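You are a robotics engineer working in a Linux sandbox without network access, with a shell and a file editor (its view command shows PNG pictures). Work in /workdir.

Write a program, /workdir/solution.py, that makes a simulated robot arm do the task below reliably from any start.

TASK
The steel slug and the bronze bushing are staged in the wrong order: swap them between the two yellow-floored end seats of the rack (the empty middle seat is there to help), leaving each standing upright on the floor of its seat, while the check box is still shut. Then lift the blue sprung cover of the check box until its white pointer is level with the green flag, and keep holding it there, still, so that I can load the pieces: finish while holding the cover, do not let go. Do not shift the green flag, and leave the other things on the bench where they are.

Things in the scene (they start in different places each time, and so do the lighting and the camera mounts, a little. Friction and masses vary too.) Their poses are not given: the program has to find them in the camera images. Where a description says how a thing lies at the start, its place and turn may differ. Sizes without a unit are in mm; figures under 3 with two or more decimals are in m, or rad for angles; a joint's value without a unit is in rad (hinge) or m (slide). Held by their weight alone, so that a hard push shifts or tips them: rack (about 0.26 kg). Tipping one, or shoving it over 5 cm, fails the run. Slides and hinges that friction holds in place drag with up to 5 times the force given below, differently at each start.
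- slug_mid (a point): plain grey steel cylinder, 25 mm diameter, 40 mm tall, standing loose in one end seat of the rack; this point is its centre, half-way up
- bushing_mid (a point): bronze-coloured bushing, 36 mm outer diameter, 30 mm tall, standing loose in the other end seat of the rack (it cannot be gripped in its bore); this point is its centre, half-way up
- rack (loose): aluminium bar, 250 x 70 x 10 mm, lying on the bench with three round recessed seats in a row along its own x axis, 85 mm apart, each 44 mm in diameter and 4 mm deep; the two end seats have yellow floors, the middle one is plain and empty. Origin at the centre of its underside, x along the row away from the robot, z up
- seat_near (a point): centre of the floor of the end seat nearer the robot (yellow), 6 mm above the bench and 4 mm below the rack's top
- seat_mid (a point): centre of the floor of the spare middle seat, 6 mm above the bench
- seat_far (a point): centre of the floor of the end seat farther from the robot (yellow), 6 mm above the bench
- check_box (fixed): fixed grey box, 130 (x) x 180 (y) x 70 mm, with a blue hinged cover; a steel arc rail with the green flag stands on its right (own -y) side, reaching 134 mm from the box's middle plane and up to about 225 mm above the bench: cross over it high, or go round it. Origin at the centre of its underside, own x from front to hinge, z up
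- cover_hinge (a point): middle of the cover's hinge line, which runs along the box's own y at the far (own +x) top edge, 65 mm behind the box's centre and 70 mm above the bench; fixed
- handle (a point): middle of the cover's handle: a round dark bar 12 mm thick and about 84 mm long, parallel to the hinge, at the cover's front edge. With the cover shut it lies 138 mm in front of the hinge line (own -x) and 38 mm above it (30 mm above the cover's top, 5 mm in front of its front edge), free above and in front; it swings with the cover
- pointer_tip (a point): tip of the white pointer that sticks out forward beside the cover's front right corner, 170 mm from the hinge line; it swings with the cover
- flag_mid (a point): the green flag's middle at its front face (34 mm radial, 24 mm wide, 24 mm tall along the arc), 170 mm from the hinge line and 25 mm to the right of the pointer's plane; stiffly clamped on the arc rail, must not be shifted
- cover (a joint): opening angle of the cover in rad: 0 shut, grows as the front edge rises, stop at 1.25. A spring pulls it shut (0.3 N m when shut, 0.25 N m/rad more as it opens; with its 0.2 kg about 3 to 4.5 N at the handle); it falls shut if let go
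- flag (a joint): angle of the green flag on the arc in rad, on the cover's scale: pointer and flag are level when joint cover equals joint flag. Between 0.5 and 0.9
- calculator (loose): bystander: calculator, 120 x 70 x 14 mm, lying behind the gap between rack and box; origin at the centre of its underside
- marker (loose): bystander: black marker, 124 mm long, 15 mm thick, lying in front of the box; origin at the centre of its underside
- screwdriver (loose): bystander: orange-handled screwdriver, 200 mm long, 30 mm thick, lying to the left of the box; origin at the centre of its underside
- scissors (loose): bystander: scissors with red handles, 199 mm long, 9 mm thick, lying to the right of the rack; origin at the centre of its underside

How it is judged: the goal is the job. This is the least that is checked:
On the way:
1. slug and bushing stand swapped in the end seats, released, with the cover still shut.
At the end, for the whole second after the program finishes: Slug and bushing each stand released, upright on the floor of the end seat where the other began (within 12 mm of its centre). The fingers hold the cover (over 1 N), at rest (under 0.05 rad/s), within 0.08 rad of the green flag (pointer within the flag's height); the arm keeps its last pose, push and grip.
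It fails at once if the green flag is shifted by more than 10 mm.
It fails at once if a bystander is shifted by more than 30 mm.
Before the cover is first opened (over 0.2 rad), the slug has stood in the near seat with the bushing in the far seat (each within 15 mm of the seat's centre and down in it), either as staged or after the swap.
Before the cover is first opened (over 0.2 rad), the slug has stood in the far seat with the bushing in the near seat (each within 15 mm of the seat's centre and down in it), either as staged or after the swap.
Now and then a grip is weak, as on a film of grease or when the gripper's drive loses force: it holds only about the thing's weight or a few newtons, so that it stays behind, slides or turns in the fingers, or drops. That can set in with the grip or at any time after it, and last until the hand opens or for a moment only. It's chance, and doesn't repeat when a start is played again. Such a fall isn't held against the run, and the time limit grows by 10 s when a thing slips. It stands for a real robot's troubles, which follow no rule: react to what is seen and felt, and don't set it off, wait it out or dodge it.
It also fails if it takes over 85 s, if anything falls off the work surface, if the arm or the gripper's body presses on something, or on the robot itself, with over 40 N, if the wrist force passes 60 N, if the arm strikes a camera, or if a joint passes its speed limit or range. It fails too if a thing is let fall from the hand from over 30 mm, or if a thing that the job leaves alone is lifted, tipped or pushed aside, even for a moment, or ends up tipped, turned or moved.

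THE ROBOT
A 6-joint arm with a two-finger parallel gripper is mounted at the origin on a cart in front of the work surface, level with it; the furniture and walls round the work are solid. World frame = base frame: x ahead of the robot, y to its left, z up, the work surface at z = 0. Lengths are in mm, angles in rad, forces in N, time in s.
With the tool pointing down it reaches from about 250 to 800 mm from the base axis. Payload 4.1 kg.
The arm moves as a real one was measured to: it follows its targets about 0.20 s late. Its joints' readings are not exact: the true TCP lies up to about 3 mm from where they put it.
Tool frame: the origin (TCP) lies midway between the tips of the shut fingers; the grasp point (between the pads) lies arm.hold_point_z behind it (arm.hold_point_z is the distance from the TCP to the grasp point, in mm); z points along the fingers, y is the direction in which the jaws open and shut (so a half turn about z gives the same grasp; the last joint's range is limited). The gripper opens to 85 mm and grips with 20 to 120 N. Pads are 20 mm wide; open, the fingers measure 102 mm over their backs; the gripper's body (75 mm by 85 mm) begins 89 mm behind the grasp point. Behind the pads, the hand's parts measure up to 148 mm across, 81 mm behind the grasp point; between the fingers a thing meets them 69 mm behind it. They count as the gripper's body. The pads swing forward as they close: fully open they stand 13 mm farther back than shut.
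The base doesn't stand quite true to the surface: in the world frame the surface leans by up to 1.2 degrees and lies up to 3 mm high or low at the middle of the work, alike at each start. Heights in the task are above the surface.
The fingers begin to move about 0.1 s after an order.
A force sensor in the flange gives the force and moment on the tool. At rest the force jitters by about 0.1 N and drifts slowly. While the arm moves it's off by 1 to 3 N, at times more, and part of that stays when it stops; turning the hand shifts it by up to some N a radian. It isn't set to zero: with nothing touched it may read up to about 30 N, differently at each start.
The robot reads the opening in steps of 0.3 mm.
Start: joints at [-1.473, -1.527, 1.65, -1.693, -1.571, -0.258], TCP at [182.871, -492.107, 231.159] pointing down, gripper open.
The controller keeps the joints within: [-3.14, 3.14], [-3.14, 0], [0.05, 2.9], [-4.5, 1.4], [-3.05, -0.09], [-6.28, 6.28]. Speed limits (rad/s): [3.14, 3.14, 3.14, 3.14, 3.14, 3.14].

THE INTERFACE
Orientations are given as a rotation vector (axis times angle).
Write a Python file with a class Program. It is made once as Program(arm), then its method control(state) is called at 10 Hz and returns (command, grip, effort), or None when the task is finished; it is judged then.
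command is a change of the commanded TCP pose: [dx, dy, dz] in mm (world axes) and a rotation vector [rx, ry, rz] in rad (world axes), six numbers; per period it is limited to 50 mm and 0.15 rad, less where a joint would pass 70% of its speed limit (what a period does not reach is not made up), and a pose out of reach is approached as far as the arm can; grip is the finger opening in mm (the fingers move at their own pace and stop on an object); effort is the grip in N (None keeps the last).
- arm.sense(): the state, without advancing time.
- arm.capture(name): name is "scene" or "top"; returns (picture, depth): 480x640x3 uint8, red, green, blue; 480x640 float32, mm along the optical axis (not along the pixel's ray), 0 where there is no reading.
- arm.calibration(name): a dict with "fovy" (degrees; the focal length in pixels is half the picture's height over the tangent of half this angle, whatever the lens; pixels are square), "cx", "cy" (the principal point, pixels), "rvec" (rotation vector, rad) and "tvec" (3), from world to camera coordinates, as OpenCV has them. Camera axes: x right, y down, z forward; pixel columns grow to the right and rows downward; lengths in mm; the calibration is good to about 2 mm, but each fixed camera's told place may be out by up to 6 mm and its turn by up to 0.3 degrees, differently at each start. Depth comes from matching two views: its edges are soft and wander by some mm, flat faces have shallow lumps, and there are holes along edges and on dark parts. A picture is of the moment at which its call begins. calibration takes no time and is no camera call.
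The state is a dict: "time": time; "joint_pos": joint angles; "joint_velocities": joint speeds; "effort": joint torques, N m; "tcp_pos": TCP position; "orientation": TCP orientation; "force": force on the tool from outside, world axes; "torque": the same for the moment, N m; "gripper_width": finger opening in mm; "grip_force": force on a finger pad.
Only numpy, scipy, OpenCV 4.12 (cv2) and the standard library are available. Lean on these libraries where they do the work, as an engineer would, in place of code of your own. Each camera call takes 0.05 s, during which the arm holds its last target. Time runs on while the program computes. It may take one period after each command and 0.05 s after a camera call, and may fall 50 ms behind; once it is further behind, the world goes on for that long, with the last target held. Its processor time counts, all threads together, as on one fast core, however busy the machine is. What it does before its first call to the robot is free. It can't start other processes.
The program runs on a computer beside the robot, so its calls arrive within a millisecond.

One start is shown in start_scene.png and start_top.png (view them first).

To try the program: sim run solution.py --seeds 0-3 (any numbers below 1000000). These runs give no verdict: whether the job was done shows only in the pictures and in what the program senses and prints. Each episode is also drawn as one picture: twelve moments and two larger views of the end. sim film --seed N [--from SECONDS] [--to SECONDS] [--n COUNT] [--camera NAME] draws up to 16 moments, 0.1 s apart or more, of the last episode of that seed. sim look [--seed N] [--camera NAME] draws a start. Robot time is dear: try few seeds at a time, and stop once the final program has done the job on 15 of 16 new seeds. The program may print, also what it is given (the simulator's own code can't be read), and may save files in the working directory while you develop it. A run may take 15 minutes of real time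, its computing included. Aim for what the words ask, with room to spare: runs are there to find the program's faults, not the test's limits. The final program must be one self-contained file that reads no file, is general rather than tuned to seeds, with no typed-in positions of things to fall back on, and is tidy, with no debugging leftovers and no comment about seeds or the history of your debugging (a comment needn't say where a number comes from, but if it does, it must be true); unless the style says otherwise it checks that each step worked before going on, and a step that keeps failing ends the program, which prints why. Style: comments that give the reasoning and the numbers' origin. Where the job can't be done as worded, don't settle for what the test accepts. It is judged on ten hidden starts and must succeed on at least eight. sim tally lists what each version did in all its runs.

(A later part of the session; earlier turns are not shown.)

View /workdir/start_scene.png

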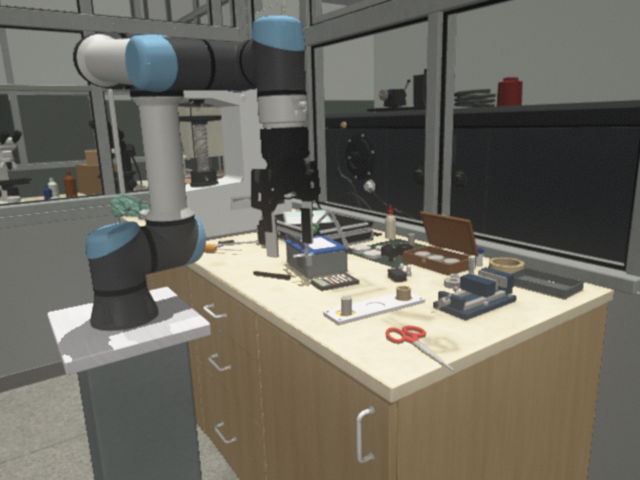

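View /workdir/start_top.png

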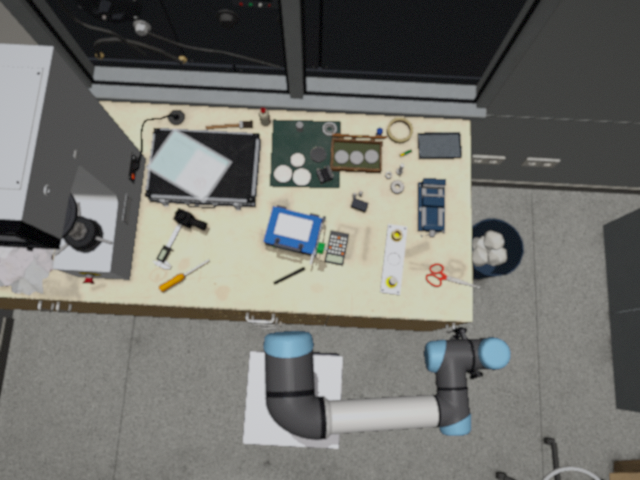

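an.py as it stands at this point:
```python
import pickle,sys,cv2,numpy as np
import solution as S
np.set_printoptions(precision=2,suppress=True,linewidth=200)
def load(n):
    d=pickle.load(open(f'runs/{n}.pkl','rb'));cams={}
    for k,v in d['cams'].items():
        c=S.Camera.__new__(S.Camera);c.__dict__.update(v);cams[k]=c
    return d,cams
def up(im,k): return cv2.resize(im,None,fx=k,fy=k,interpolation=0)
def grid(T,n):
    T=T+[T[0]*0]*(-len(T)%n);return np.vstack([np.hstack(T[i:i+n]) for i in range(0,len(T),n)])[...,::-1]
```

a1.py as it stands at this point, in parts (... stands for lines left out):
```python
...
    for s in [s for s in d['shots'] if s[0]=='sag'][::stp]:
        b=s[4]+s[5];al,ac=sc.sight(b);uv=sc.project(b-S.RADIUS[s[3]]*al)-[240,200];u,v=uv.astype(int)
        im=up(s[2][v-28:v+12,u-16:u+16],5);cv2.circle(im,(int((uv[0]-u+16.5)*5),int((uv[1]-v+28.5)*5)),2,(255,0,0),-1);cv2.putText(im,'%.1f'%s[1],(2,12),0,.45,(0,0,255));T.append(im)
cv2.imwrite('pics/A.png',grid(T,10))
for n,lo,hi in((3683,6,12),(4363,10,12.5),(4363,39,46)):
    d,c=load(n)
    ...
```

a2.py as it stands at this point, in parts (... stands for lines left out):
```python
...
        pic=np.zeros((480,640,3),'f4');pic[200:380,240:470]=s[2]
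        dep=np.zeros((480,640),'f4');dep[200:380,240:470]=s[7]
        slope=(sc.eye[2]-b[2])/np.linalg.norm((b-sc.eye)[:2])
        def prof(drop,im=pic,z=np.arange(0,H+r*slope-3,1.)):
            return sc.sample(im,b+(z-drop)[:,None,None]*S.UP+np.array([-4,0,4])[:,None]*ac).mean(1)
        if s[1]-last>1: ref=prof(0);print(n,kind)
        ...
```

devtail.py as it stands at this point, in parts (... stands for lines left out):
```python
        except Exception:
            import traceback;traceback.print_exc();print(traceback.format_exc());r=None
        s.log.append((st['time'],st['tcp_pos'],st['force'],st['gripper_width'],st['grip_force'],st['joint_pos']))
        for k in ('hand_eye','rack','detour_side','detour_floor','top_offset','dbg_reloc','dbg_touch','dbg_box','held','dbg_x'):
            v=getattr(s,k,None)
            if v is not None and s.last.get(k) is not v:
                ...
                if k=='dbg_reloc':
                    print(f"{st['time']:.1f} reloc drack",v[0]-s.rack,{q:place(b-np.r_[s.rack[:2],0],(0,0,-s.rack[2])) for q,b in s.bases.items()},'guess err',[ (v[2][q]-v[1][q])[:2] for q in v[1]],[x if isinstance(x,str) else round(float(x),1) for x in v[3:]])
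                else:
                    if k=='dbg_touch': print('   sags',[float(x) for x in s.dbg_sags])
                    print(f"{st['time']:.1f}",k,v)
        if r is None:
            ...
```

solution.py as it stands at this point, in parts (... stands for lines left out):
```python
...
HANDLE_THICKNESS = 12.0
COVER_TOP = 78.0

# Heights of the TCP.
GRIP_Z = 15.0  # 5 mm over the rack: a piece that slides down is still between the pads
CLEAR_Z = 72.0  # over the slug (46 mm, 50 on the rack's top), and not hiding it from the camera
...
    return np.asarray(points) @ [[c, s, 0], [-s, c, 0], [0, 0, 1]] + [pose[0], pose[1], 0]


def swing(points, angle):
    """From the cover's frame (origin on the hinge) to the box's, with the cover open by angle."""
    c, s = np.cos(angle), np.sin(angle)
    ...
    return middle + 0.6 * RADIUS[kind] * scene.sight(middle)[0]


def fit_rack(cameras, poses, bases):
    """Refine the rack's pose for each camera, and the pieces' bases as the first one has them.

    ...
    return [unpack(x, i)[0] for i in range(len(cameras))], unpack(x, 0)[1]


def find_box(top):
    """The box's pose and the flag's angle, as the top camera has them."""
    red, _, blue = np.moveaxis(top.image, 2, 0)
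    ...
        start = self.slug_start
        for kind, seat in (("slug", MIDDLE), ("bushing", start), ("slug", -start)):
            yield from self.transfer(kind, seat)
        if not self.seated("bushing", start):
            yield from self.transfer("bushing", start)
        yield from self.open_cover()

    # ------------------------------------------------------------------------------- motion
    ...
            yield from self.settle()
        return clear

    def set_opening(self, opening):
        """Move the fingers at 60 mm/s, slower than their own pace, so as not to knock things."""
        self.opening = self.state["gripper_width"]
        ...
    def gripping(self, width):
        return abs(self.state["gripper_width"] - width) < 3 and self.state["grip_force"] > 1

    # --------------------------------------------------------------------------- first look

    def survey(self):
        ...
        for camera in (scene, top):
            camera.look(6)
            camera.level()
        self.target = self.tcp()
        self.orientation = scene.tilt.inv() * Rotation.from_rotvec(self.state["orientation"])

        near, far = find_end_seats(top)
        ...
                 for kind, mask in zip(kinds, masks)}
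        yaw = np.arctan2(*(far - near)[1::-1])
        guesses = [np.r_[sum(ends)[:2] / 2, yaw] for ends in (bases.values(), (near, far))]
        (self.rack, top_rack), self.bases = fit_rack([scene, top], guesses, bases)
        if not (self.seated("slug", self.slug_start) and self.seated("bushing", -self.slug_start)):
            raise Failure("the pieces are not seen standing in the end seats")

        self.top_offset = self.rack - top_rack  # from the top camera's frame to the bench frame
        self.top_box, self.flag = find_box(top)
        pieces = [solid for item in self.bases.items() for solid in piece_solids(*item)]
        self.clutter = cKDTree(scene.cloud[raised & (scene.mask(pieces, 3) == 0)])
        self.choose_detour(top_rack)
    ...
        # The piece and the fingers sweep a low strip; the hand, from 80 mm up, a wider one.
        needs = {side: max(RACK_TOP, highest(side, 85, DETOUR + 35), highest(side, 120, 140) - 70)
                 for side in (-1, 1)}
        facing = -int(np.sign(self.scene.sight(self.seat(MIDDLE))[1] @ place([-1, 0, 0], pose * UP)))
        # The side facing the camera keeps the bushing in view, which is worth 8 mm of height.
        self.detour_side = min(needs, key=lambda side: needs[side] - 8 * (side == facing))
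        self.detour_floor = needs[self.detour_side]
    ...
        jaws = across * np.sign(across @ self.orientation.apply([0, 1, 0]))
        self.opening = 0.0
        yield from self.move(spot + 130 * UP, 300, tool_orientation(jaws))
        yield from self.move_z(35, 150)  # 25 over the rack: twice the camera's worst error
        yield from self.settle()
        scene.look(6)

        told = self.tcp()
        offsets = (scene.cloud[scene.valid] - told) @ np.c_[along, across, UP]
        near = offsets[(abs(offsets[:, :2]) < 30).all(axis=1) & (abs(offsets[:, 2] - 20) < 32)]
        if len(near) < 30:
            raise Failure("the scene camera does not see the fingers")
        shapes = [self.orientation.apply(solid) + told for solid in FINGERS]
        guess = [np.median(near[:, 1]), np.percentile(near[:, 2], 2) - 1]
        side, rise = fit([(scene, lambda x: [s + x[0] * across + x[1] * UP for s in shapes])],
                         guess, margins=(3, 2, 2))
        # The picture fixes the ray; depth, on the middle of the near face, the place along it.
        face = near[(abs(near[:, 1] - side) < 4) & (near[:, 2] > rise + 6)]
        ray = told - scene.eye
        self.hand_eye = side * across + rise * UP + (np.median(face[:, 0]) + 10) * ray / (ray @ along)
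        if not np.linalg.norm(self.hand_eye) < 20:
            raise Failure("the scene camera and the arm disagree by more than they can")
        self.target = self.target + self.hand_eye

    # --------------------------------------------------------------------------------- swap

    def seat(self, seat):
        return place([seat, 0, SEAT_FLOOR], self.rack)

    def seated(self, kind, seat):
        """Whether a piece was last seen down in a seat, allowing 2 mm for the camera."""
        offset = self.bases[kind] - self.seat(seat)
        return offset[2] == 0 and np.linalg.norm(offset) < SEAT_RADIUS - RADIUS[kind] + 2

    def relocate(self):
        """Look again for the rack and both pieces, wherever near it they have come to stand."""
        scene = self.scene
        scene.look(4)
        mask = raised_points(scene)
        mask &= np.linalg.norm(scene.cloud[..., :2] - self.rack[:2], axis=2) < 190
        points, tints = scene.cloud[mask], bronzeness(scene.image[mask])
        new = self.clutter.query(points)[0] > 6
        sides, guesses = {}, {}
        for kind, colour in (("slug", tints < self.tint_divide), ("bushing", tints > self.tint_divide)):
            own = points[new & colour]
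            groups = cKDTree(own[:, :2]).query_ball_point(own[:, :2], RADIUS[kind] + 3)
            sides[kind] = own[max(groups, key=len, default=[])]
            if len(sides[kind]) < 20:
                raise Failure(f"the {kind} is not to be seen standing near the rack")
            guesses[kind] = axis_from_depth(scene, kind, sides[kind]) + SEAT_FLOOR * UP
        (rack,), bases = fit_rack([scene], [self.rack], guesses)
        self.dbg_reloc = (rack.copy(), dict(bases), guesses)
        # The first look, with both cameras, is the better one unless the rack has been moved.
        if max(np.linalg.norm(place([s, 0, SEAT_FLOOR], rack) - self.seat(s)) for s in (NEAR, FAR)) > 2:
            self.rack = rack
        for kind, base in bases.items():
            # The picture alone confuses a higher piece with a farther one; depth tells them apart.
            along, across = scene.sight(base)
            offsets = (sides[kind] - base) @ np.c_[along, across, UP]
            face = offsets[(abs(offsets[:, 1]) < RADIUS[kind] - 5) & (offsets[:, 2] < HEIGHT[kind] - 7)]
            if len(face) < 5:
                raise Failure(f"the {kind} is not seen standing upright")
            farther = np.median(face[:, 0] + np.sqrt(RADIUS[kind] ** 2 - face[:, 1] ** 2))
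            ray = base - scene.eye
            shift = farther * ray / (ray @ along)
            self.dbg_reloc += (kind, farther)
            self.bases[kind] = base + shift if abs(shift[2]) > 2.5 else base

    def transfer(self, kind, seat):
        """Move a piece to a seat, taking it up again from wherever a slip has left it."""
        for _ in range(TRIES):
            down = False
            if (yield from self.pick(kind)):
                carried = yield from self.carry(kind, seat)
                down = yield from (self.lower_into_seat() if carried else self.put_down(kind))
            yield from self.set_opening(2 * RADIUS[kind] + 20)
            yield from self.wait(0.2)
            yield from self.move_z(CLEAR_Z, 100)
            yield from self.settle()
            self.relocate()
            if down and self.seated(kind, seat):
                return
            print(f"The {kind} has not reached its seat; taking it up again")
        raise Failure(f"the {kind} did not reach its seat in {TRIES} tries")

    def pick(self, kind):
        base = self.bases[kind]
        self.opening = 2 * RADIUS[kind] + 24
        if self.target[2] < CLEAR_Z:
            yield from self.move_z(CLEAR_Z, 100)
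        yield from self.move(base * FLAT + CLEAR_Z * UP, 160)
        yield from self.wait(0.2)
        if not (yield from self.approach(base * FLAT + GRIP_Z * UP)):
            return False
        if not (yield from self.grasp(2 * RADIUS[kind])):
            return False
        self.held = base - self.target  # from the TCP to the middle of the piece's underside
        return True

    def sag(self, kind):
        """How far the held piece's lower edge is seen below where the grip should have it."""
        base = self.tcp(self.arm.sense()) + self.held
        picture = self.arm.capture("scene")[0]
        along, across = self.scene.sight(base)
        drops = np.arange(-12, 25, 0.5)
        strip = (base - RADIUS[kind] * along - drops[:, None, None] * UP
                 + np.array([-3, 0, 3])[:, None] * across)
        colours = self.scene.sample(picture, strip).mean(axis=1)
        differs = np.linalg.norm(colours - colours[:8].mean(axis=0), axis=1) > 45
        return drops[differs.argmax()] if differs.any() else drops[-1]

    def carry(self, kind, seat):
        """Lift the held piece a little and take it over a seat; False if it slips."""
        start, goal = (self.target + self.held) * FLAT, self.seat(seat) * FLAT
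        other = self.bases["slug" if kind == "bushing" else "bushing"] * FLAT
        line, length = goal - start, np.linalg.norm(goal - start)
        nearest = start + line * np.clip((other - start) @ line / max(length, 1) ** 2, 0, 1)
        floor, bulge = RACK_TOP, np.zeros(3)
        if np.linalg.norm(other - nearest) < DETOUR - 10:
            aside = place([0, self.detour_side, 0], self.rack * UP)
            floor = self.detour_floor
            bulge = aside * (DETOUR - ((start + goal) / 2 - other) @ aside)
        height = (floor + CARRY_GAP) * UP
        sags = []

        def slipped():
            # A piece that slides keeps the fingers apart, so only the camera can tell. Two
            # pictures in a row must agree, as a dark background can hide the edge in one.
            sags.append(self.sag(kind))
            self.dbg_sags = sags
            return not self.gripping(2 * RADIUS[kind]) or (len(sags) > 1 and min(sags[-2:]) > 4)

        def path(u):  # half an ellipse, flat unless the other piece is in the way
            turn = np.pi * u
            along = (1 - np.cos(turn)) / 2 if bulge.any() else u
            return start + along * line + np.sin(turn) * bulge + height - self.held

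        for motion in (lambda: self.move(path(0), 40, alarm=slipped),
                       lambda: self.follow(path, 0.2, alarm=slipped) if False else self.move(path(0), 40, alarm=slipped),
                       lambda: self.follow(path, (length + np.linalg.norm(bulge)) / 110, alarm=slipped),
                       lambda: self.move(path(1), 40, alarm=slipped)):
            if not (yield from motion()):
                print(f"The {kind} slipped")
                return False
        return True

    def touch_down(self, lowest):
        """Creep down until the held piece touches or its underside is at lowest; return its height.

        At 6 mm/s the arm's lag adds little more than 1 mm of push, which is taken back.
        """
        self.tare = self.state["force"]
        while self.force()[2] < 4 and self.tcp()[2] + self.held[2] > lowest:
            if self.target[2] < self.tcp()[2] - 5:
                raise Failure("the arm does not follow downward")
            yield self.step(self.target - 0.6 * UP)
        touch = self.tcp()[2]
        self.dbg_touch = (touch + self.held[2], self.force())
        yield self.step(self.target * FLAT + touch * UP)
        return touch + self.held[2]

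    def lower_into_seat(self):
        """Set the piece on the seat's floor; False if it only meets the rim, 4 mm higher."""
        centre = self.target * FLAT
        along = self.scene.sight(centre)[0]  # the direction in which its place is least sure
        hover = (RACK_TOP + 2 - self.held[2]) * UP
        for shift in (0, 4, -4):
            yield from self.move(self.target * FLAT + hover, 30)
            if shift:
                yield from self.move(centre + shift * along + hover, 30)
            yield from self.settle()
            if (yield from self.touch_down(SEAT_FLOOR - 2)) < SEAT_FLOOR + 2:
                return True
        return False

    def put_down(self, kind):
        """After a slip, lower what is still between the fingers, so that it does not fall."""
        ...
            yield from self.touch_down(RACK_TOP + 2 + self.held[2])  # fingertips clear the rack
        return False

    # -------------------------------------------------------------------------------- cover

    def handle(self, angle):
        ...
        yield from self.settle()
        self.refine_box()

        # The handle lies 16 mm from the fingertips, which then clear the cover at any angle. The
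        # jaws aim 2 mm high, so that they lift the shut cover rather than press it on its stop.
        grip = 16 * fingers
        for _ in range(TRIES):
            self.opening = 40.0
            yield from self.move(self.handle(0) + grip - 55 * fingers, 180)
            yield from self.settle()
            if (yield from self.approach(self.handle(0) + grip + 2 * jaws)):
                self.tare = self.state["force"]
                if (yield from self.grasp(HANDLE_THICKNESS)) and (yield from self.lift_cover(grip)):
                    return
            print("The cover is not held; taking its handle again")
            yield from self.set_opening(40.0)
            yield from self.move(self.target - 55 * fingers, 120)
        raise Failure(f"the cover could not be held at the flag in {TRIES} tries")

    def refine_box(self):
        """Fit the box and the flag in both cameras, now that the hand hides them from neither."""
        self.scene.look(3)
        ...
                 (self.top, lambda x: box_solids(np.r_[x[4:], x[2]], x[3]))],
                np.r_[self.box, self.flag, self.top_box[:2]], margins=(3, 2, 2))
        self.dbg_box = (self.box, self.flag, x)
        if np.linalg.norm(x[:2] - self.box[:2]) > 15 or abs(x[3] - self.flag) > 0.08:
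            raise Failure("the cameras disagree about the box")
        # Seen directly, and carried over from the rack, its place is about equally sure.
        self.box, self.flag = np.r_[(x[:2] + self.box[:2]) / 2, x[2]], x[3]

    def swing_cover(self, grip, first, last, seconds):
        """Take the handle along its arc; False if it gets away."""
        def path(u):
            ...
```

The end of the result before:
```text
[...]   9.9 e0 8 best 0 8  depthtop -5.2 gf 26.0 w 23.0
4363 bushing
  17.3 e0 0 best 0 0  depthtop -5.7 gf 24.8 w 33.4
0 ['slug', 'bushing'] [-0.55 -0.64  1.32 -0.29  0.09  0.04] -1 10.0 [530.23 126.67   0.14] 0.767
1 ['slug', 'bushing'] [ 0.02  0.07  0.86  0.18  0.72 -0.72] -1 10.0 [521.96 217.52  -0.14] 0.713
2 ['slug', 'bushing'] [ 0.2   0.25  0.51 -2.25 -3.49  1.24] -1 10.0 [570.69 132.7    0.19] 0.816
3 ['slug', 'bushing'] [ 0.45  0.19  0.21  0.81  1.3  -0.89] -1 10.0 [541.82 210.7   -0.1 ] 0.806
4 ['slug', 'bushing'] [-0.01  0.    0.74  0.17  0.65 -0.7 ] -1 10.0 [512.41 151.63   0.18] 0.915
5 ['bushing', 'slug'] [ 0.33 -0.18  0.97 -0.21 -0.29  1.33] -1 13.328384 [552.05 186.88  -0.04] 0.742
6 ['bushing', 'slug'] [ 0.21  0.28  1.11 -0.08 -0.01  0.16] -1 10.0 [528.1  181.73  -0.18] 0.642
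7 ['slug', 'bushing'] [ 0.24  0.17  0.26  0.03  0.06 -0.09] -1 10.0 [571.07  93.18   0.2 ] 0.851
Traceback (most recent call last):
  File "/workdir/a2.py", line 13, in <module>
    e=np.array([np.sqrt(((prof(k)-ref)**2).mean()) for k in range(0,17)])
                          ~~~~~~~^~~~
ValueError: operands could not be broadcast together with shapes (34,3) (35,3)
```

```bash
cd /workdir; sed -i 's/np.arange(0,H+r\*slope-3,1.)/np.linspace(0,H+r*slope-3,36)/' a2.py; python3 a2.py | tail -n +37 | awk '/slug|bush/{printf "\n%s\n",$0;next}{printf "[%s %s/%s %s g%s] ",$3,$5,$6,$8,$10}'
cat > a4.py <<'E'
from an import *
T=[]
for n in sys.argv[1:]:
    d,c=load(n);sc=c['scene']
    im=[s for s in d['shots'] if s[0]=='scene'][-1][2];u,v=sc.project(S.place([0,0,110],d['box'])).astype(int)
    k=8;o=cv2.resize(im[v-50:v+45,u-45:u+45],None,fx=k,fy=k,interpolation=cv2.INTER_CUBIC)
    for p in ([-170,-94,0],[-170,-119,0],S.HANDLE):
        q=(sc.project(S.place(S.swing(p,d['flag']),d['box']))-[u-45,v-50]+.5)*k;cv2.circle(o,tuple(q.astype(int)),3,(255,0,0),-1)
    im=[s for s in d['shots'] if s[0]=='top'][-1][2];u,v=c['top'].project(S.place([0,0,110],d['top_box'])).astype(int)
    T+=[o,cv2.resize(im[v-50:v+45,u-45:u+45],None,fx=k,fy=k,interpolation=cv2.INTER_CUBIC)]
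cv2.imwrite('pics/A.png',grid(T,2))
E
python3 a4.py 4363 3448
```

View /workdir/pics/A.png

```text

4363 bushing
[0 0/0 -5.7 g24.8] [3 0/3 -5.3 g25.0] [3 0/3 -5.3 g25.1] [3 0/3 -4.7 g25.1] [5 1/4 -8.5 g25.1] [3 0/3 -8.9 g25.1] [3 0/3 -6.3 g25.1] [2 0/2 -6.1 g25.1] [3 0/3 -5.6 g25.1] [3 0/3 -4.7 g25.1] [2 0/2 -6.3 g25.1] [3 0/3 -5.6 g25.1] [3 0/3 -7.8 g25.1] [7 0/7 -5.4 g25.1] [10 11/9 -1.2 g25.1] [3 0/3 -2.8 g25.1] [4 0/4 -5.1 g25.1] [4 0/4 -6.4 g25.1] [4 0/4 -6.8 g25.1] [5 1/4 -5.5 g25.1] [4 1/4 -7.8 g25.1] [5 0/5 -7.2 g25.1] [4 0/4 -7.9 g25.1] [5 0/5 -7.3 g25.1] [4 0/4 -7.9 g25.1] [3 0/3 -6.8 g25.1] [6 0/6 -6.0 g25.1] [6 0/6 -5.6 g25.1] [5 0/5 -6.6 g25.1] [5 0/5 -8.7 g25.1] 
4363 slug
[0 0/0 -2.9 g26.1] [9 3/3 -1.6 g25.9] [2 0/2 -5.5 g25.9] [4 1/3 -2.6 g25.9] [3 0/3 -3.9 g25.9] [3 0/3 -4.2 g25.9] [6 2/4 -4.2 g25.9] [6 2/4 -3.6 g25.9] [2 0/2 -4.7 g25.9] [4 1/3 -2.5 g25.9] [3 0/3 -4.2 g25.9] [7 3/4 -2.3 g25.9] [4 1/3 -0.6 g25.9] [7 1/4 -2.6 g25.9] [10 3/4 -4.0 g25.9] [8 2/3 -3.2 g25.9] [8 2/3 -4.8 g25.9] 
3448 slug
[0 0/0 -4.0 g26.2] [4 0/4 -2.1 g26.1] [2 0/2 -3.0 g26.1] [3 0/3 -2.9 g26.1] [3 0/3 -2.1 g26.1] [4 0/4 -2.5 g26.1] [4 0/4 -2.5 g26.1] [4 0/4 -4.9 g26.1] [4 0/4 -4.2 g26.1] [4 0/4 -2.0 g26.1] [4 0/4 -4.1 g26.1] [5 0/5 -2.3 g26.1] [3 0/3 -4.0 g26.1] [4 0/4 -3.5 g26.1] [4 0/4 -4.1 g26.1] [4 0/4 -4.4 g26.1] [4 0/4 -3.7 g26.1] 
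3448 bushing
[0 0/0 -3.3 g24.8] [2 0/2 -4.7 g25.0] [2 0/2 -2.4 g25.0] [1 0/1 -2.9 g25.0] [3 0/3 -4.2 g25.0] [5 0/5 -4.6 g25.0] [4 0/4 -4.6 g25.0] [4 0/4 -4.4 g25.0] [3 0/3 -2.2 g25.0] [1 0/1 -0.7 g25.0] [3 0/3 -3.3 g25.0] [2 0/2 -4.0 g25.0] [3 0/3 -3.1 g25.0] [2 0/2 -3.1 g25.0] [2 0/2 -4.6 g25.0] [3 0/3 -5.0 g25.0] [5 0/5 -4.6 g25.0] [4 0/4 -5.6 g25.0] [4 0/4 -5.5 g25.0] [4 1/2 -4.1 g25.0] [5 1/3 -4.3 g25.0] [3 0/3 -5.0 g25.0] [4 1/3 -3.3 g25.0] [5 0/5 -4.2 g25.0] [7 1/7 -4.5 g25.0] [7 0/7 -4.3 g25.0] [8 0/8 -4.2 g25.0] [8 1/8 -3.9 g25.0] [10 1/9 -3.7 g25.0] [8 0/8 -1.9 g25.0] [7 0/7 -2.9 g25.0] 
3448 slug
[0 0/0 -5.5 g26.0] [1 0/1 -4.3 g25.9] [1 0/1 -4.6 g25.9] [5 0/5 -5.6 g25.9] [3 0/3 -3.7 g25.9] [3 0/3 -6.1 g25.9] [3 0/3 -4.0 g25.9] [3 0/3 -3.6 g25.9] [4 0/4 -2.8 g25.9] [5 0/5 -1.9 g25.9] [5 0/5 -2.5 g25.9] [5 0/5 -1.4 g25.9] [5 0/5 -2.2 g25.9] [3 0/3 -3.3 g25.9] [5 0/5 -4.2 g25.9] [5 0/5 -5.1 g25.9] [4 0/4 -4.5 g25.9]
```

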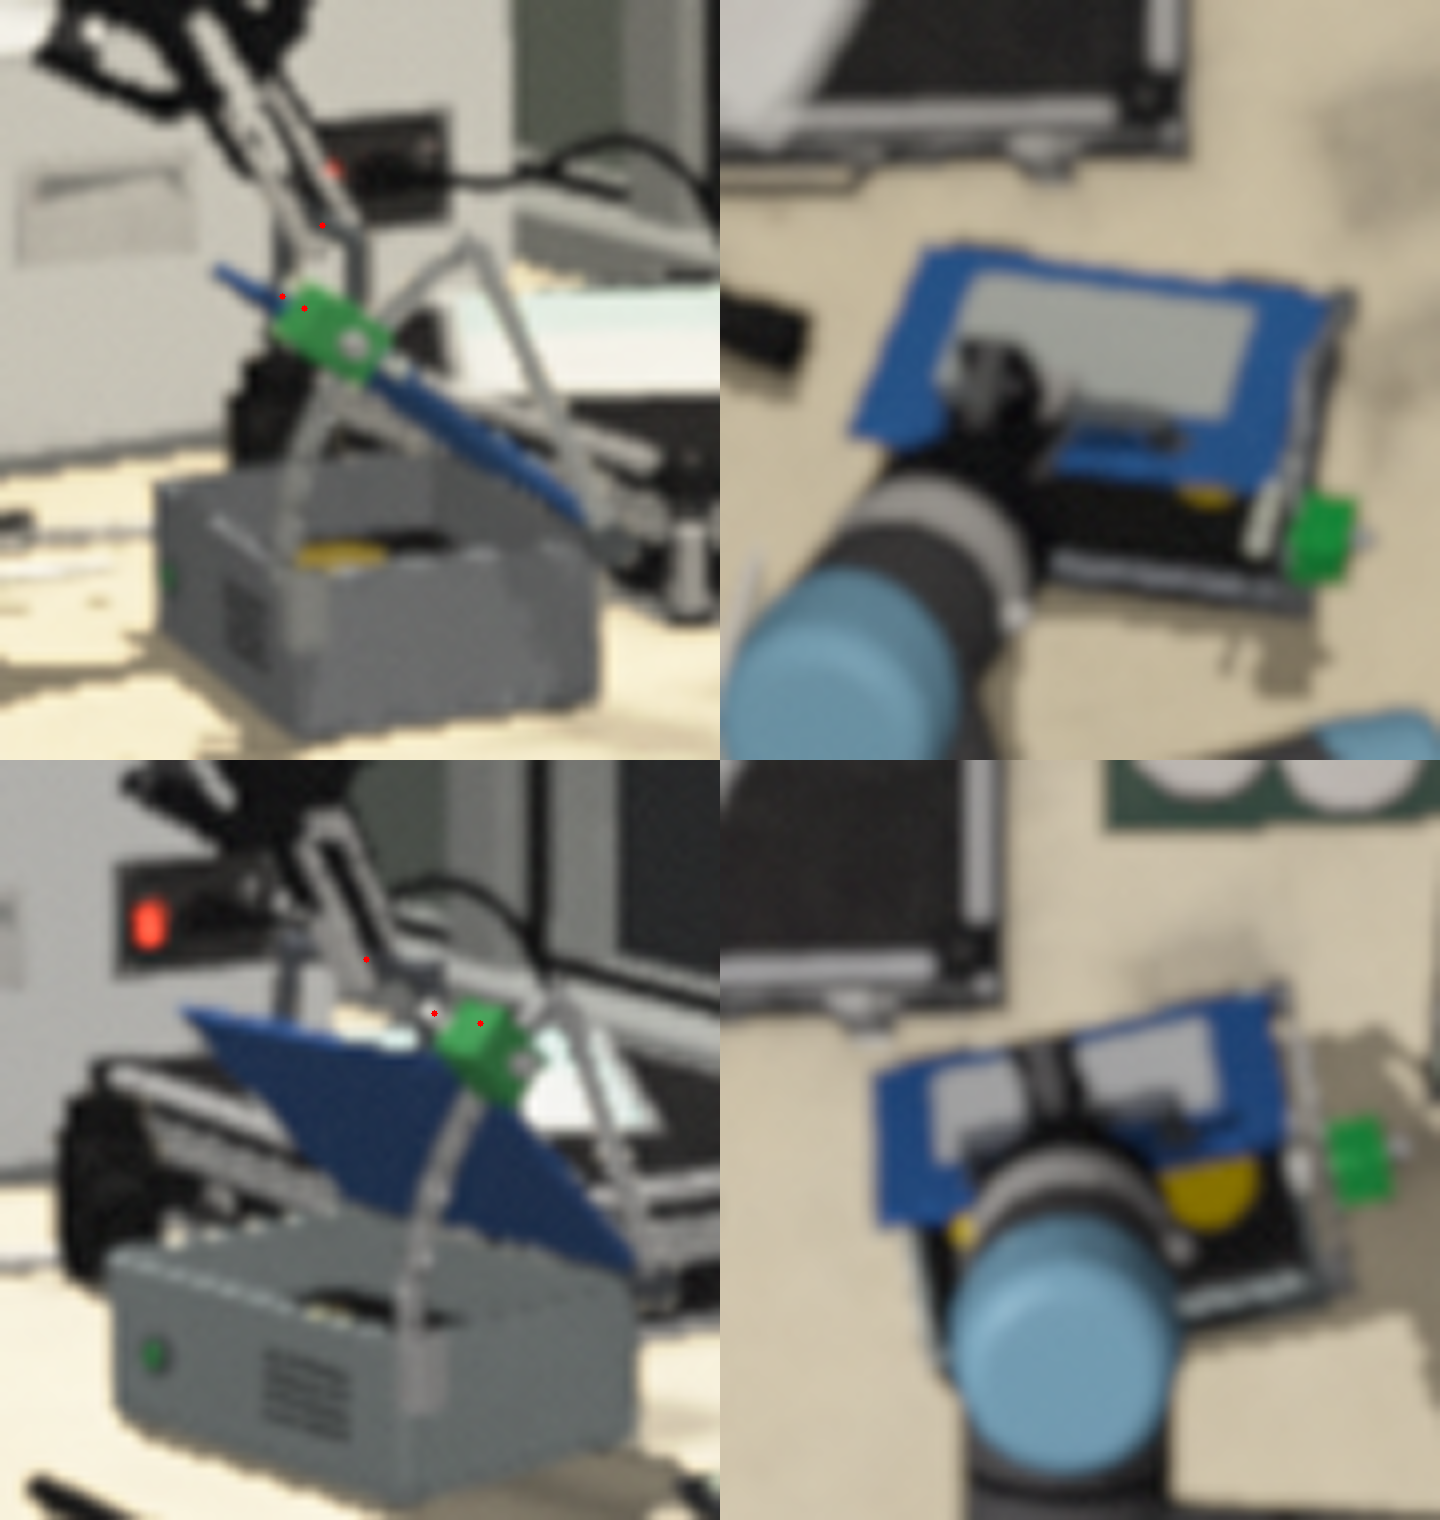

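```bash
cd /workdir; python3 - <<'E'
s=open('solution.py').read()
def sub(a,b,new):
    global s
    i=s.index(a);j=s.index(b,i) if b else len(s)
    s=s[:i]+new+s[j:]
sub('# Heights of the TCP.','CARRY_GAP','''GRIP_HEIGHT = 9.0  # TCP over a piece's underside: one that slides down is still between the pads
CLEAR_Z = 72.0  # TCP over the slug (46 mm, 50 on the rack's top), not hiding it from the camera
CROSS_Z = 255.0  # TCP over the arc rail (225 mm)
''')
s=s.replace('''TRIES = 4
''','''SQUEEZE = 2.0  # a gripped thing reads this much thinner than it is (measured)
TRIES = 4
''')
sub('def fit_rack(','def find_box','''def fit_rack(cameras, poses, bases, free_height=False):
    """Refine the rack's pose for each camera, and the pieces' bases as the first one has them.

    The cameras disagree on where the rack is, but share its yaw and the pieces' places on it.
    """
    kinds = sorted(bases, key=lambda kind: -np.linalg.norm(bases[kind] - cameras[0].eye))
    local = np.array([on_rack(bases[kind], poses[0]) for kind in kinds])
    axes = 3 if free_height else 2

    def unpack(x, index):
        pose = np.r_[x[1 + 2 * index:3 + 2 * index], x[0]]
        spots = np.c_[x[-2 * axes:].reshape(2, axes), local[:, axes:]]
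        return pose, dict(zip(kinds, place(spots, pose)))

    def drawing(x, index):
        pose, spots = unpack(x, index)
        return ([place(solid, pose) for solid in RACK]
                + [solid for kind in kinds for solid in piece_solids(kind, spots[kind])])

    guess = np.r_[poses[0][2], np.array(poses)[:, :2].ravel(), local[:, :axes].ravel()]
    x = fit([(camera, lambda x, i=i: drawing(x, i)) for i, camera in enumerate(cameras)],
            guess, margins=(3, 2, 2))
    return [unpack(x, i)[0] for i in range(len(cameras))], unpack(x, 0)[1]


def support_height(kind, spot):
    """The height of what a piece stands on, from its rough place (x, y, z) in the rack's frame."""
    off_seat = min(np.hypot(spot[0] - seat, spot[1]) for seat in (NEAR, MIDDLE, FAR))
    off_edge = max(abs(spot[0]) - 125, abs(spot[1]) - 35)
    if off_edge > 0:  # on the bench, or leaning on the rack's edge
        return 0.0 if off_edge > RADIUS[kind] - 2 else RACK_TOP / 2
    if off_seat > SEAT_RADIUS:
        return RACK_TOP
    if off_seat < SEAT_RADIUS - RADIUS[kind] + 1 and spot[2] < SEAT_FLOOR + 2:
        return SEAT_FLOOR
    return (SEAT_FLOOR + RACK_TOP) / 2  # leaning on a seat's rim


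''')
s=s.replace('''def swing(points''','''def on_rack(point, pose):
    """The inverse of place, for the rack at pose."""
    return place(point - pose * FLAT, (0, 0, -pose[2]))


def swing(points''')
sub('        if not self.seated("bushing", start):','        yield from self.open_cover','''        if not (self.stands("slug") and self.stands("bushing")):
            raise Failure("the swapped pieces are not both seen standing in their seats")
''')
sub('    def set_opening','    # --------------------------------------------------------------------------- first look','''    def touch_down(self, lowest):
        """Creep down until something is touched or the TCP is at lowest; return the TCP's height.

        At 7 mm/s the arm's lag adds about 1.5 mm of push, which is taken back.
        """
        self.tare = self.state["force"]
        while self.force()[2] < 4 and self.tcp()[2] > lowest:
            if self.target[2] < self.tcp()[2] - 5:
                raise Failure("the arm does not follow downward")
            yield self.step(self.target - 0.7 * UP)
        touch = self.tcp()[2]
        self.dbg_touch = (touch, self.force())
        yield self.step(self.target * FLAT + touch * UP)
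        return touch

    def set_opening(self, opening):
        """Move the fingers at 60 mm/s, slower than their own pace, so as not to knock things."""
        self.opening = self.state["gripper_width"]
        while self.opening != opening:
            self.opening = float(np.clip(opening, self.opening - 6, self.opening + 6))
            yield np.zeros(6)

    def gripping(self, width):
        """Whether the fingers press on a thing of this width."""
        reading = self.state["gripper_width"] + SQUEEZE
        return abs(reading - width) < 3 and self.state["grip_force"] > 1

''')
s=s.replace('''        self.target = self.tcp()
''','''        self.target = self.park = self.tcp()
''')
sub('        (self.rack, top_rack), self.bases','        pieces = [solid','''        (self.rack, top_rack), self.bases = fit_rack([scene, top], guesses, bases)
        if not (self.stands("slug") and self.stands("bushing")):
            raise Failure("the pieces are not seen standing in the end seats")

        self.top_offset = self.rack - top_rack  # from the top camera's frame to the bench frame
        self.top_box, self.flag = find_box(top)
''')
sub('        facing = -int','        # The side facing','''        facing = np.sign(on_rack(self.scene.eye, self.rack)[1])
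''')
sub('        yield from self.move_z(35, 150)','    def relocate','''        yield from self.move_z(35, 150)  # 25 over the rack: twice the camera's worst error
        yield from self.settle()
        scene.look(6)

        told = self.tcp()
        offsets = (scene.cloud[scene.valid] - told) @ np.c_[along, across, UP]
        near = offsets[(abs(offsets[:, :2]) < 30).all(axis=1) & (abs(offsets[:, 2] - 20) < 32)]
        if len(near) < 30:
            raise Failure("the scene camera does not see the fingers")
        shapes = [self.orientation.apply(solid) + told for solid in FINGERS]
        guess = [np.median(near[:, 1]), np.percentile(near[:, 2], 2) - 1]
        side, rise = fit([(scene, lambda x: [s + x[0] * across + x[1] * UP for s in shapes])],
                         guess, margins=(3, 2, 2))
        # The picture fixes the ray; depth, on the middle of the near face, the place along it.
        face = near[(abs(near[:, 1] - side) < 4) & (near[:, 2] > rise + 6)]
        farther = np.median(face[:, 0]) + 10  # the fingers are 20 mm wide
        ray = told - scene.eye
        self.correct_hand(side * across + rise * UP + farther * ray / (ray @ along))

        # The fingertips are hard to see against their shadow, so the height is taken by touch.
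        yield from self.move(spot + (SEAT_FLOOR + 8) * UP, 60)
        yield from self.settle()
        touch = yield from self.touch_down(SEAT_FLOOR - 8)
        if touch <= SEAT_FLOOR - 8:
            raise Failure("the fingers do not find the floor of the middle seat")
        self.correct_hand((SEAT_FLOOR - touch) * UP)

    def correct_hand(self, change):
        self.hand_eye, self.target = self.hand_eye + change, self.target + change
        if not np.linalg.norm(self.hand_eye) < 20:
            raise Failure("the scene camera and the arm disagree by more than they can")

    # --------------------------------------------------------------------------------- swap

    def seat(self, seat):
        return place([seat, 0, SEAT_FLOOR], self.rack)

    def stands(self, kind):
        """Whether the scene camera's depth shows a piece's side, up to its top, where expected."""
        scene, base = self.scene, self.bases[kind]
        along, across = scene.sight(base)
        heights = np.linspace(8, HEIGHT[kind] - 4, 8)[:, None, None]
        side = base - RADIUS[kind] * along + heights * UP + np.linspace(-5, 5, 5)[:, None] * across
        u, v = np.rint(scene.project(side)).astype(int).transpose(2, 0, 1)
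        return np.mean(np.linalg.norm(scene.cloud[v, u] - side, axis=2) < 13) > 0.7

''')
sub('    def relocate','    # -------------------------------------------------------------------------------- cover','''    def relocate(self):
        """Park the arm and find the rack and the pieces anew, with both cameras.

        The scene camera alone would confuse a higher piece with a farther one.
        """
        scene = self.scene
        yield from self.move(self.park, 380)
        yield from self.settle()
        scene.look(4)
        self.top.look(3)
        mask = raised_points(scene)
        mask &= np.linalg.norm(scene.cloud[..., :2] - self.rack[:2], axis=2) < 190
        points = scene.cloud[mask]
        bronze = bronzeness(scene.image[mask]) > self.tint_divide
        new = self.clutter.query(points)[0] > 6
        bases = {}
        for kind, own in (("slug", points[new & ~bronze]), ("bushing", points[new & bronze])):
            groups = cKDTree(own[:, :2]).query_ball_point(own[:, :2], RADIUS[kind] + 3)
            side = own[max(groups, key=len, default=[])]
            if len(side) < 20:
                raise Failure(f"the {kind} is not to be seen standing near the rack")
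            bases[kind] = axis_from_depth(scene, kind, side) + SEAT_FLOOR * UP

        cameras, poses = [scene, self.top], [self.rack, self.rack - self.top_offset]
        poses, bases = fit_rack(cameras, poses, bases, free_height=True)
        self.dbg_free = {k: on_rack(b, poses[0]) for k, b in bases.items()}, poses[0] - self.rack
        for kind, base in bases.items():
            base[2] = support_height(kind, on_rack(base, poses[0]))
        (self.rack, _), self.bases = fit_rack(cameras, poses, bases)
        self.dbg_fixed = {k: on_rack(b, self.rack) for k, b in self.bases.items()}
        for kind in bases:
            if not self.stands(kind):
                raise Failure(f"the {kind} has fallen over")

    def transfer(self, kind, seat):
        """Move a piece to a seat, taking it up again from wherever a slip has left it."""
        for _ in range(TRIES):
            known = arrived = False  # whether the hand alone can vouch for the piece's place
            if (yield from self.pick(kind)):
                start = self.target
                if (yield from self.carry(kind, seat)):
                    known = arrived = yield from self.lower_into_seat()
                else:
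                    print(f"The {kind} slipped")
                    yield from self.put_down(kind)
                    known = np.linalg.norm((self.target - start) * FLAT) < 1
                if arrived:
                    self.bases[kind] = self.seat(seat)
            yield from self.set_opening(2 * RADIUS[kind] + 20)
            yield from self.wait(0.2)
            yield from self.move_z(CLEAR_Z, 100)
            yield from self.wait(0.2)
            self.scene.look(3)
            if not (known and self.stands(kind)):
                yield from self.relocate()
                # Well inside the play of the seat (9.5 and 4 mm), so surely not on its rim.
                offset = self.bases[kind] - self.seat(seat)
                arrived = (abs(offset[2]) < 1
                           and np.linalg.norm(offset) < 0.7 * (SEAT_RADIUS - RADIUS[kind]))
            if arrived:
                return
        raise Failure(f"the {kind} did not reach its seat in {TRIES} tries")

    def pick(self, kind):
        """Grip a piece low down, with the fingertips 5 mm over the rack."""
        base = self.bases[kind]
        if self.target[2] < CLEAR_Z:
            yield from self.move_z(CLEAR_Z, 120)
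        self.opening = 2 * RADIUS[kind] + 24
        over = base * FLAT + CLEAR_Z * UP
        yield from self.move(over, max(160, 0.8 * np.linalg.norm(over - self.target)))
        yield from self.wait(0.2)
        height = max(base[2], SEAT_FLOOR) + GRIP_HEIGHT
        if not (yield from self.approach(base * FLAT + height * UP)):
            return False
        yield from self.set_opening(2 * RADIUS[kind] - 2 * SQUEEZE)
        self.opening = 0.0
        yield from self.wait(0.4)
        self.held = base - self.target  # from the TCP to the middle of the piece's underside
        return self.gripping(2 * RADIUS[kind])

    def firm(self):
        """A sound grip's force stays within 0.5 N; that of a sliding piece fell by 7 to 10."""
        return self.state["grip_force"] > 0.85 * EFFORT

    def held_profiles(self, kind):
        """Colours up the middle of the held piece, supposing it has slid down 0, 1, ... 17 mm."""
        base = self.tcp(self.arm.sense()) + self.held
        picture = self.arm.capture("scene")[0]
        across = self.scene.sight(base)[1]
        line = base + np.arange(-17, HEIGHT[kind] + 3)[:, None, None] * UP
        colours = self.scene.sample(picture, line + np.array([-4, 0, 4])[:, None] * across)
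        windows = np.lib.stride_tricks.sliding_window_view
        return windows(colours.mean(axis=1), int(HEIGHT[kind]) + 3, axis=0)[::-1]

    def carry(self, kind, seat):
        """Lift the held piece a little and take it over a seat; False if it slips."""
        start, goal = (self.target + self.held) * FLAT, self.seat(seat) * FLAT
        other = self.bases["slug" if kind == "bushing" else "bushing"] * FLAT
        line, length = goal - start, np.linalg.norm(goal - start)
        nearest = start + line * np.clip((other - start) @ line / max(length, 1) ** 2, 0, 1)
        floor, bulge = RACK_TOP, np.zeros(3)
        if np.linalg.norm(other - nearest) < DETOUR - 10:
            aside = place([0, self.detour_side, 0], self.rack * UP)
            floor = self.detour_floor
            bulge = aside * (DETOUR - ((start + goal) / 2 - other) @ aside)
        reference = self.held_profiles(kind)[0]

        def path(u):  # straight, or half an ellipse if the other piece is in the way
            part = (1 - np.cos(np.pi * u)) / 2 if bulge.any() else u
            spot = start + part * line + np.sin(np.pi * u) * bulge
            return spot + (floor + CARRY_GAP) * UP - self.held

        def slipped():
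            # A piece that slides keeps the fingers apart, so it is watched as well as felt: it
            # has slid if its first look now fits badly in its place and far better lower down.
            misfit = np.sqrt(((self.held_profiles(kind) - reference) ** 2).mean(axis=(1, 2)))
            seen = misfit[0] > max(16, 3 * misfit[5:].min())
            self.dbg_sags = getattr(self, 'dbg_sags', []) + [(round(misfit[0]), int(misfit.argmin()), round(misfit.min()), round(self.state["grip_force"]))]
            return seen or not (self.firm() and self.gripping(2 * RADIUS[kind]))

        # The pauses let the lagging arm catch up, so the lift is checked before the piece travels.
        return ((yield from self.move(path(0), 40, alarm=slipped))
                and (yield from self.move(path(0), 40, alarm=slipped))
                and (yield from self.follow(path, (length + np.linalg.norm(bulge)) / 110,
                                            alarm=slipped))
                and (yield from self.move(path(1), 40, alarm=slipped)))

    def lower_into_seat(self):
        """Set the piece down; True if it is felt to meet the floor, not the rim 4 mm higher."""
        on_floor = SEAT_FLOOR - self.held[2]
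        touch = yield from self.touch_down(on_floor - 2)
        return abs(touch - on_floor) < 2 and self.firm()

    def put_down(self, kind):
        """After a slip, lower what is still between the fingers, so that it does not fall."""
        yield from self.settle()
        if self.state["gripper_width"] > RADIUS[kind]:
            yield from self.touch_down(RACK_TOP + 3)  # the fingertips stay off the rack

''')
sub("        # The handle lies 16","    def refine_box",'''        # The handle lies 16 mm from the fingertips, which then clear the cover at any angle.
        grip = self.handle(0) + 16 * fingers
        for _ in range(TRIES):
            self.opening = 40.0
            yield from self.move(grip - 55 * fingers, 180)
            yield from self.wait(0.2)
            if ((yield from self.approach(grip)) and (yield from self.grasp_handle(jaws))
                    and (yield from self.lift_cover())):
                return
            print("The cover is not held; taking its handle again")
            yield from self.set_opening(40.0)
            yield from self.wait(0.2)
            yield from self.move(self.target - 55 * fingers, 120)
        raise Failure(f"the cover could not be held at the flag in {TRIES} tries")

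''')
sub("    def swing_cover",None,'''    def grasp_handle(self, jaws):
        """Close slowly, and centre the hand on the handle when one finger meets it first.

        The shut cover cannot give way, and closing off-centre costs about 8 N for each mm.
        """
        self.tare = self.state["force"]
        shut = HANDLE_THICKNESS - SQUEEZE
        while self.opening > shut - 2:
            push, gap = self.force() @ jaws, self.state["gripper_width"] - shut
            if abs(push) > 3 and gap > 2:
                self.dbg_x = ('centre', push, gap, self.force())
                yield from self.move(self.tcp() + np.sign(push) * gap / 2 * jaws, 20)
                yield from self.settle()
            self.opening -= 2
            yield np.zeros(6)
        self.opening = 0.0
        yield from self.wait(0.3)
        return self.gripping(HANDLE_THICKNESS)

    def lift_cover(self):
        """Take the gripped handle along its arc to the flag; False if it gets away.

        The hand does not turn (the round bar rolls between the pads), so it need only repeat the
        handle's own displacement, and an error in the box's place does not affect the angle.
        """
        offset, angle = self.target - self.handle(0), 0.0

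        def arc(first, last):
            def path(u):
                nonlocal offset, angle
                angle = first + u * (last - first)
                # Give way to force off the arc, slowly enough not to ring with the arm's lag.
                tangent = unit(self.handle(angle + 0.01) - self.handle(angle))
                force = self.force() - (self.force() @ tangent) * tangent
                size = np.linalg.norm(force)
                if size > 4:
                    offset = offset + 0.012 * (size - 4) * force / size
                return self.handle(angle) + offset
            return path

        def lost():
            return not self.gripping(HANDLE_THICKNESS)

        self.dbg_off = offset
        if (yield from self.follow(arc(0, self.flag), 3.0, alarm=lost)):
            end = self.target
            self.give = offset - self.dbg_off
            if (yield from self.follow(lambda u: end, 1.0, alarm=lost)):  # come to rest
                yield from self.settle()
                return True
        yield from self.wait(0.3)
        if self.state["gripper_width"] > HANDLE_THICKNESS / 2:  # still on a finger: set it down
            yield from self.follow(arc(angle, 0), 0.5 + 2.5 * angle)
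            yield from self.wait(0.2)
        return False
''')
s=s.replace('''        if np.linalg.norm(x[:2] - self.box[:2]) > 15''','''        if np.linalg.norm(x[:2] - self.box[:2]) > 15''')
open('solution.py','w').write(s)
d=open('devtail.py').read()
d=d.replace("'dbg_reloc','dbg_touch'","'dbg_free','dbg_fixed','dbg_touch'").replace("'detour_side','detour_floor','top_offset',","'detour_floor',").replace("'held',","")
d=d.replace("if k=='dbg_touch': print('   sags',[float(x) for x in s.dbg_sags])","if k=='dbg_touch' and getattr(s,'dbg_sags',0): print('   worst',max(s.dbg_sags),'last',s.dbg_sags[-3:]);s.dbg_sags=[]")
open('devtail.py','w').write(d)
E
cat solution.py devtail.py > dev.py; sim run dev.py --seeds 0-3
```

```text
seed 0: ran (49.83 s, 0.38 s of it while the program computed)
  peaks (forces smoothed over 0.04 s; joint_speed as a share of its limit): {'wrist_N': 41.62, 'joint_speed': 0.6}
  printed:
    0.0 hand_eye [0. 0. 0.]
    0.0 rack [ 531.03 -312.15   -0.24]
    0.0 detour_floor 10.0
    3.6 hand_eye [-2.16 -5.64  4.08]
    6.1 dbg_touch (np.float64(6.517946704919261), array([-2.67,  2.65,  8.67]))
    6.2 hand_eye [-2.16 -5.64  3.57]
       worst (10, 6, 9, 26) last [(4, 0, 4, 26), (4, 0, 4, 26), (4, 0, 4, 26)]
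    14.3 dbg_touch (np.float64(14.435503784420323), array([-2.14,  1.17, 10.32]))
       worst (11, 2, 5, 25) last [(11, 2, 5, 25), (11, 2, 5, 25), (10, 2, 5, 25)]
    25.1 dbg_touch (np.float64(16.549648676403176), array([-1.19,  1.31,  8.12]))
       worst (4, 0, 4, 26) last [(4, 0, 4, 26), (4, 0, 4, 26), (4, 0, 4, 26)]
    34.2 dbg_touch (np.float64(14.505866090871171), array([-2.23,  1.78, 13.03]))
    38.6 dbg_box (array([531.22, 120.35,   0.14]), np.float64(0.7611568958914741), array([531.09, 122.14,   0.14,   0.74, 530.33, 126.76]))
    42.0 dbg_x ('centre', np.float64(-6.04739688225181), 8.105000000000004, array([-7.9 , -1.57,  1.87]))
    END 48.3 w 9.945 gf 26.1 F [-10.77   1.49   4.  ] give [-2.09  0.05  1.9 ] flag 0.7438619552984767 q [-0.09 -1.73  2.2  -2.53 -1.45  1.38]
    runs/3683.pkl
seed 1: ran (56.22 s, 0.62 s of it while the program computed)
  peaks (forces smoothed over 0.04 s; joint_speed as a share of its limit): {'wrist_N': 30.81, 'joint_speed': 0.57}
  printed:
    0.0 hand_eye [0. 0. 0.]
    0.0 rack [ 519.12 -178.2     0.23]
    0.0 detour_floor 10.0
    4.0 hand_eye [ 0.48 -2.28 -3.88]
    6.9 dbg_touch (np.float64(3.0275794665716953), array([-2.73,  1.78,  9.17]))
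    7.0 hand_eye [ 0.48 -2.28 -0.9 ]
       worst (13, 13, 11, 26) last [(5, 0, 5, 26), (9, 0, 9, 26), (10, 0, 10, 26)]
    15.0 dbg_touch (np.float64(14.878222255844452), array([-1.26, -0.07,  7.65]))
       worst (6, 1, 3, 25) last [(3, 0, 3, 25), (3, 0, 3, 25), (3, 1, 2, 25)]
    25.9 dbg_touch (np.float64(15.691671897546554), array([-1.13,  0.99,  9.07]))
    The slug slipped
       worst (1, 0, 1, 7) last [(1, 0, 1, 7)]
    31.8 dbg_touch (np.float64(12.360489705558182), array([ 0.  , -0.12,  0.09]))
       worst (13, 2, 8, 26) last [(13, 2, 5, 26), (13, 2, 8, 26), (12, 2, 9, 26)]
    40.5 dbg_touch (np.float64(14.937484157098234), array([-1.58,  0.79,  9.19]))
    45.0 dbg_box (array([530.96, 208.9 ,  -0.14]), np.float64(0.7128503957814475), array([531.4 , 211.77,  -0.15,   0.69, 522.14, 217.87]))
    48.5 dbg_x ('centre', np.float64(-4.822977540193611), 6.065000000000001, array([-6.29,  0.37,  1.25]))
    END 54.7 w 9.945 gf 26.3 F [-9.99  3.42  3.23] give [-1.26  0.18  1.21] flag 0.6934595212169802 q [ 0.25 -1.6   2.1  -2.53 -1.75  1.92]
    runs/4363.pkl
seed 2: ran (49.49 s, 0.34 s of it while the program computed)
  peaks (forces smoothed over 0.04 s; joint_speed as a share of its limit): {'wrist_N': 40.1, 'joint_speed': 0.55}
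  printed:
    0.0 hand_eye [0. 0. 0.]
    0.0 rack [ 474.74 -160.49   -0.2 ]
    0.0 detour_floor 10.0
    3.7 hand_eye [-4.29  2.32 -2.28]
    6.6 dbg_touch (np.float64(2.843619204021257), array([-2.58,  1.08,  7.35]))
    6.7 hand_eye [-4.29  2.32  0.88]
       worst (6, 0, 6, 26) last [(6, 0, 6, 26), (4, 0, 4, 26), (5, 0, 5, 26)]
    14.7 dbg_touch (np.float64(14.899950685919011), array([-1.47,  0.94,  9.31]))
       worst (6, 0, 6, 25) last [(3, 0, 3, 25), (3, 0, 3, 25), (2, 0, 2, 25)]
    25.6 dbg_touch (np.float64(15.691644138673682), array([-1.43,  1.32,  8.89]))
       worst (5, 0, 5, 26) last [(3, 0, 3, 26), (4, 0, 4, 26), (4, 0, 4, 26)]
    34.7 dbg_touch (np.float64(14.949589085680001), array([-1.99,  1.21, 11.21]))
    38.8 dbg_box (array([562.64, 131.73,   0.19]), np.float64(0.8123966150970465), array([563.26, 134.04,   0.18,   0.82, 570.73, 132.98]))
    END 48.0 w 9.945 gf 25.7 F [-10.56   1.78   3.76] give [-1.91  0.07  1.87] flag 0.8151415608920035 q [-0.08 -1.61  2.06 -2.48 -1.44  1.34]
    runs/3448.pkl
seed 3: ran (30.52 s, 0.37 s of it while the program computed)
  peaks (forces smoothed over 0.04 s; joint_speed as a share of its limit): {'wrist_N': 13.4, 'joint_speed': 0.61}
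  printed:
    0.0 hand_eye [0. 0. 0.]
    0.0 rack [ 526.09 -291.37    0.04]
    0.0 detour_floor 10.0
    3.6 hand_eye [-3.21  0.17 -5.4 ]
    6.3 dbg_touch (np.float64(3.747373959062001), array([-1.94,  1.89,  8.96]))
    6.4 hand_eye [-3.21  0.17 -3.14]
       worst (12, 4, 3, 26) last [(12, 4, 3, 26), (12, 3, 3, 26), (12, 3, 3, 26)]
    14.4 dbg_touch (np.float64(15.024003757764797), array([-1.26,  1.07,  8.55]))
       worst (3, 1, 2, 25) last [(2, 1, 2, 25), (2, 1, 2, 25), (2, 1, 2, 25)]
    25.0 dbg_touch (np.float64(17.78695106553284), array([-1.31,  1.28,  7.56]))
    Stopped at 29.0 s: the arm does not reach its target
    END 29.0 w 56.1 gf 0.0 F [0.23 0.83 1.65] give None flag 0.8091166514215461 q [-1.44 -1.52  1.64 -1.69 -1.59  0.84]
    runs/5735.pkl
seed 0 drawn, picture: /workdir/pics/film_19_0.png
seed 1 drawn, picture: /workdir/pics/film_19_1.png
seed 2 drawn, picture: /workdir/pics/film_19_2.png
seed 3 drawn, picture: /workdir/pics/film_19_3.png
4 run
```

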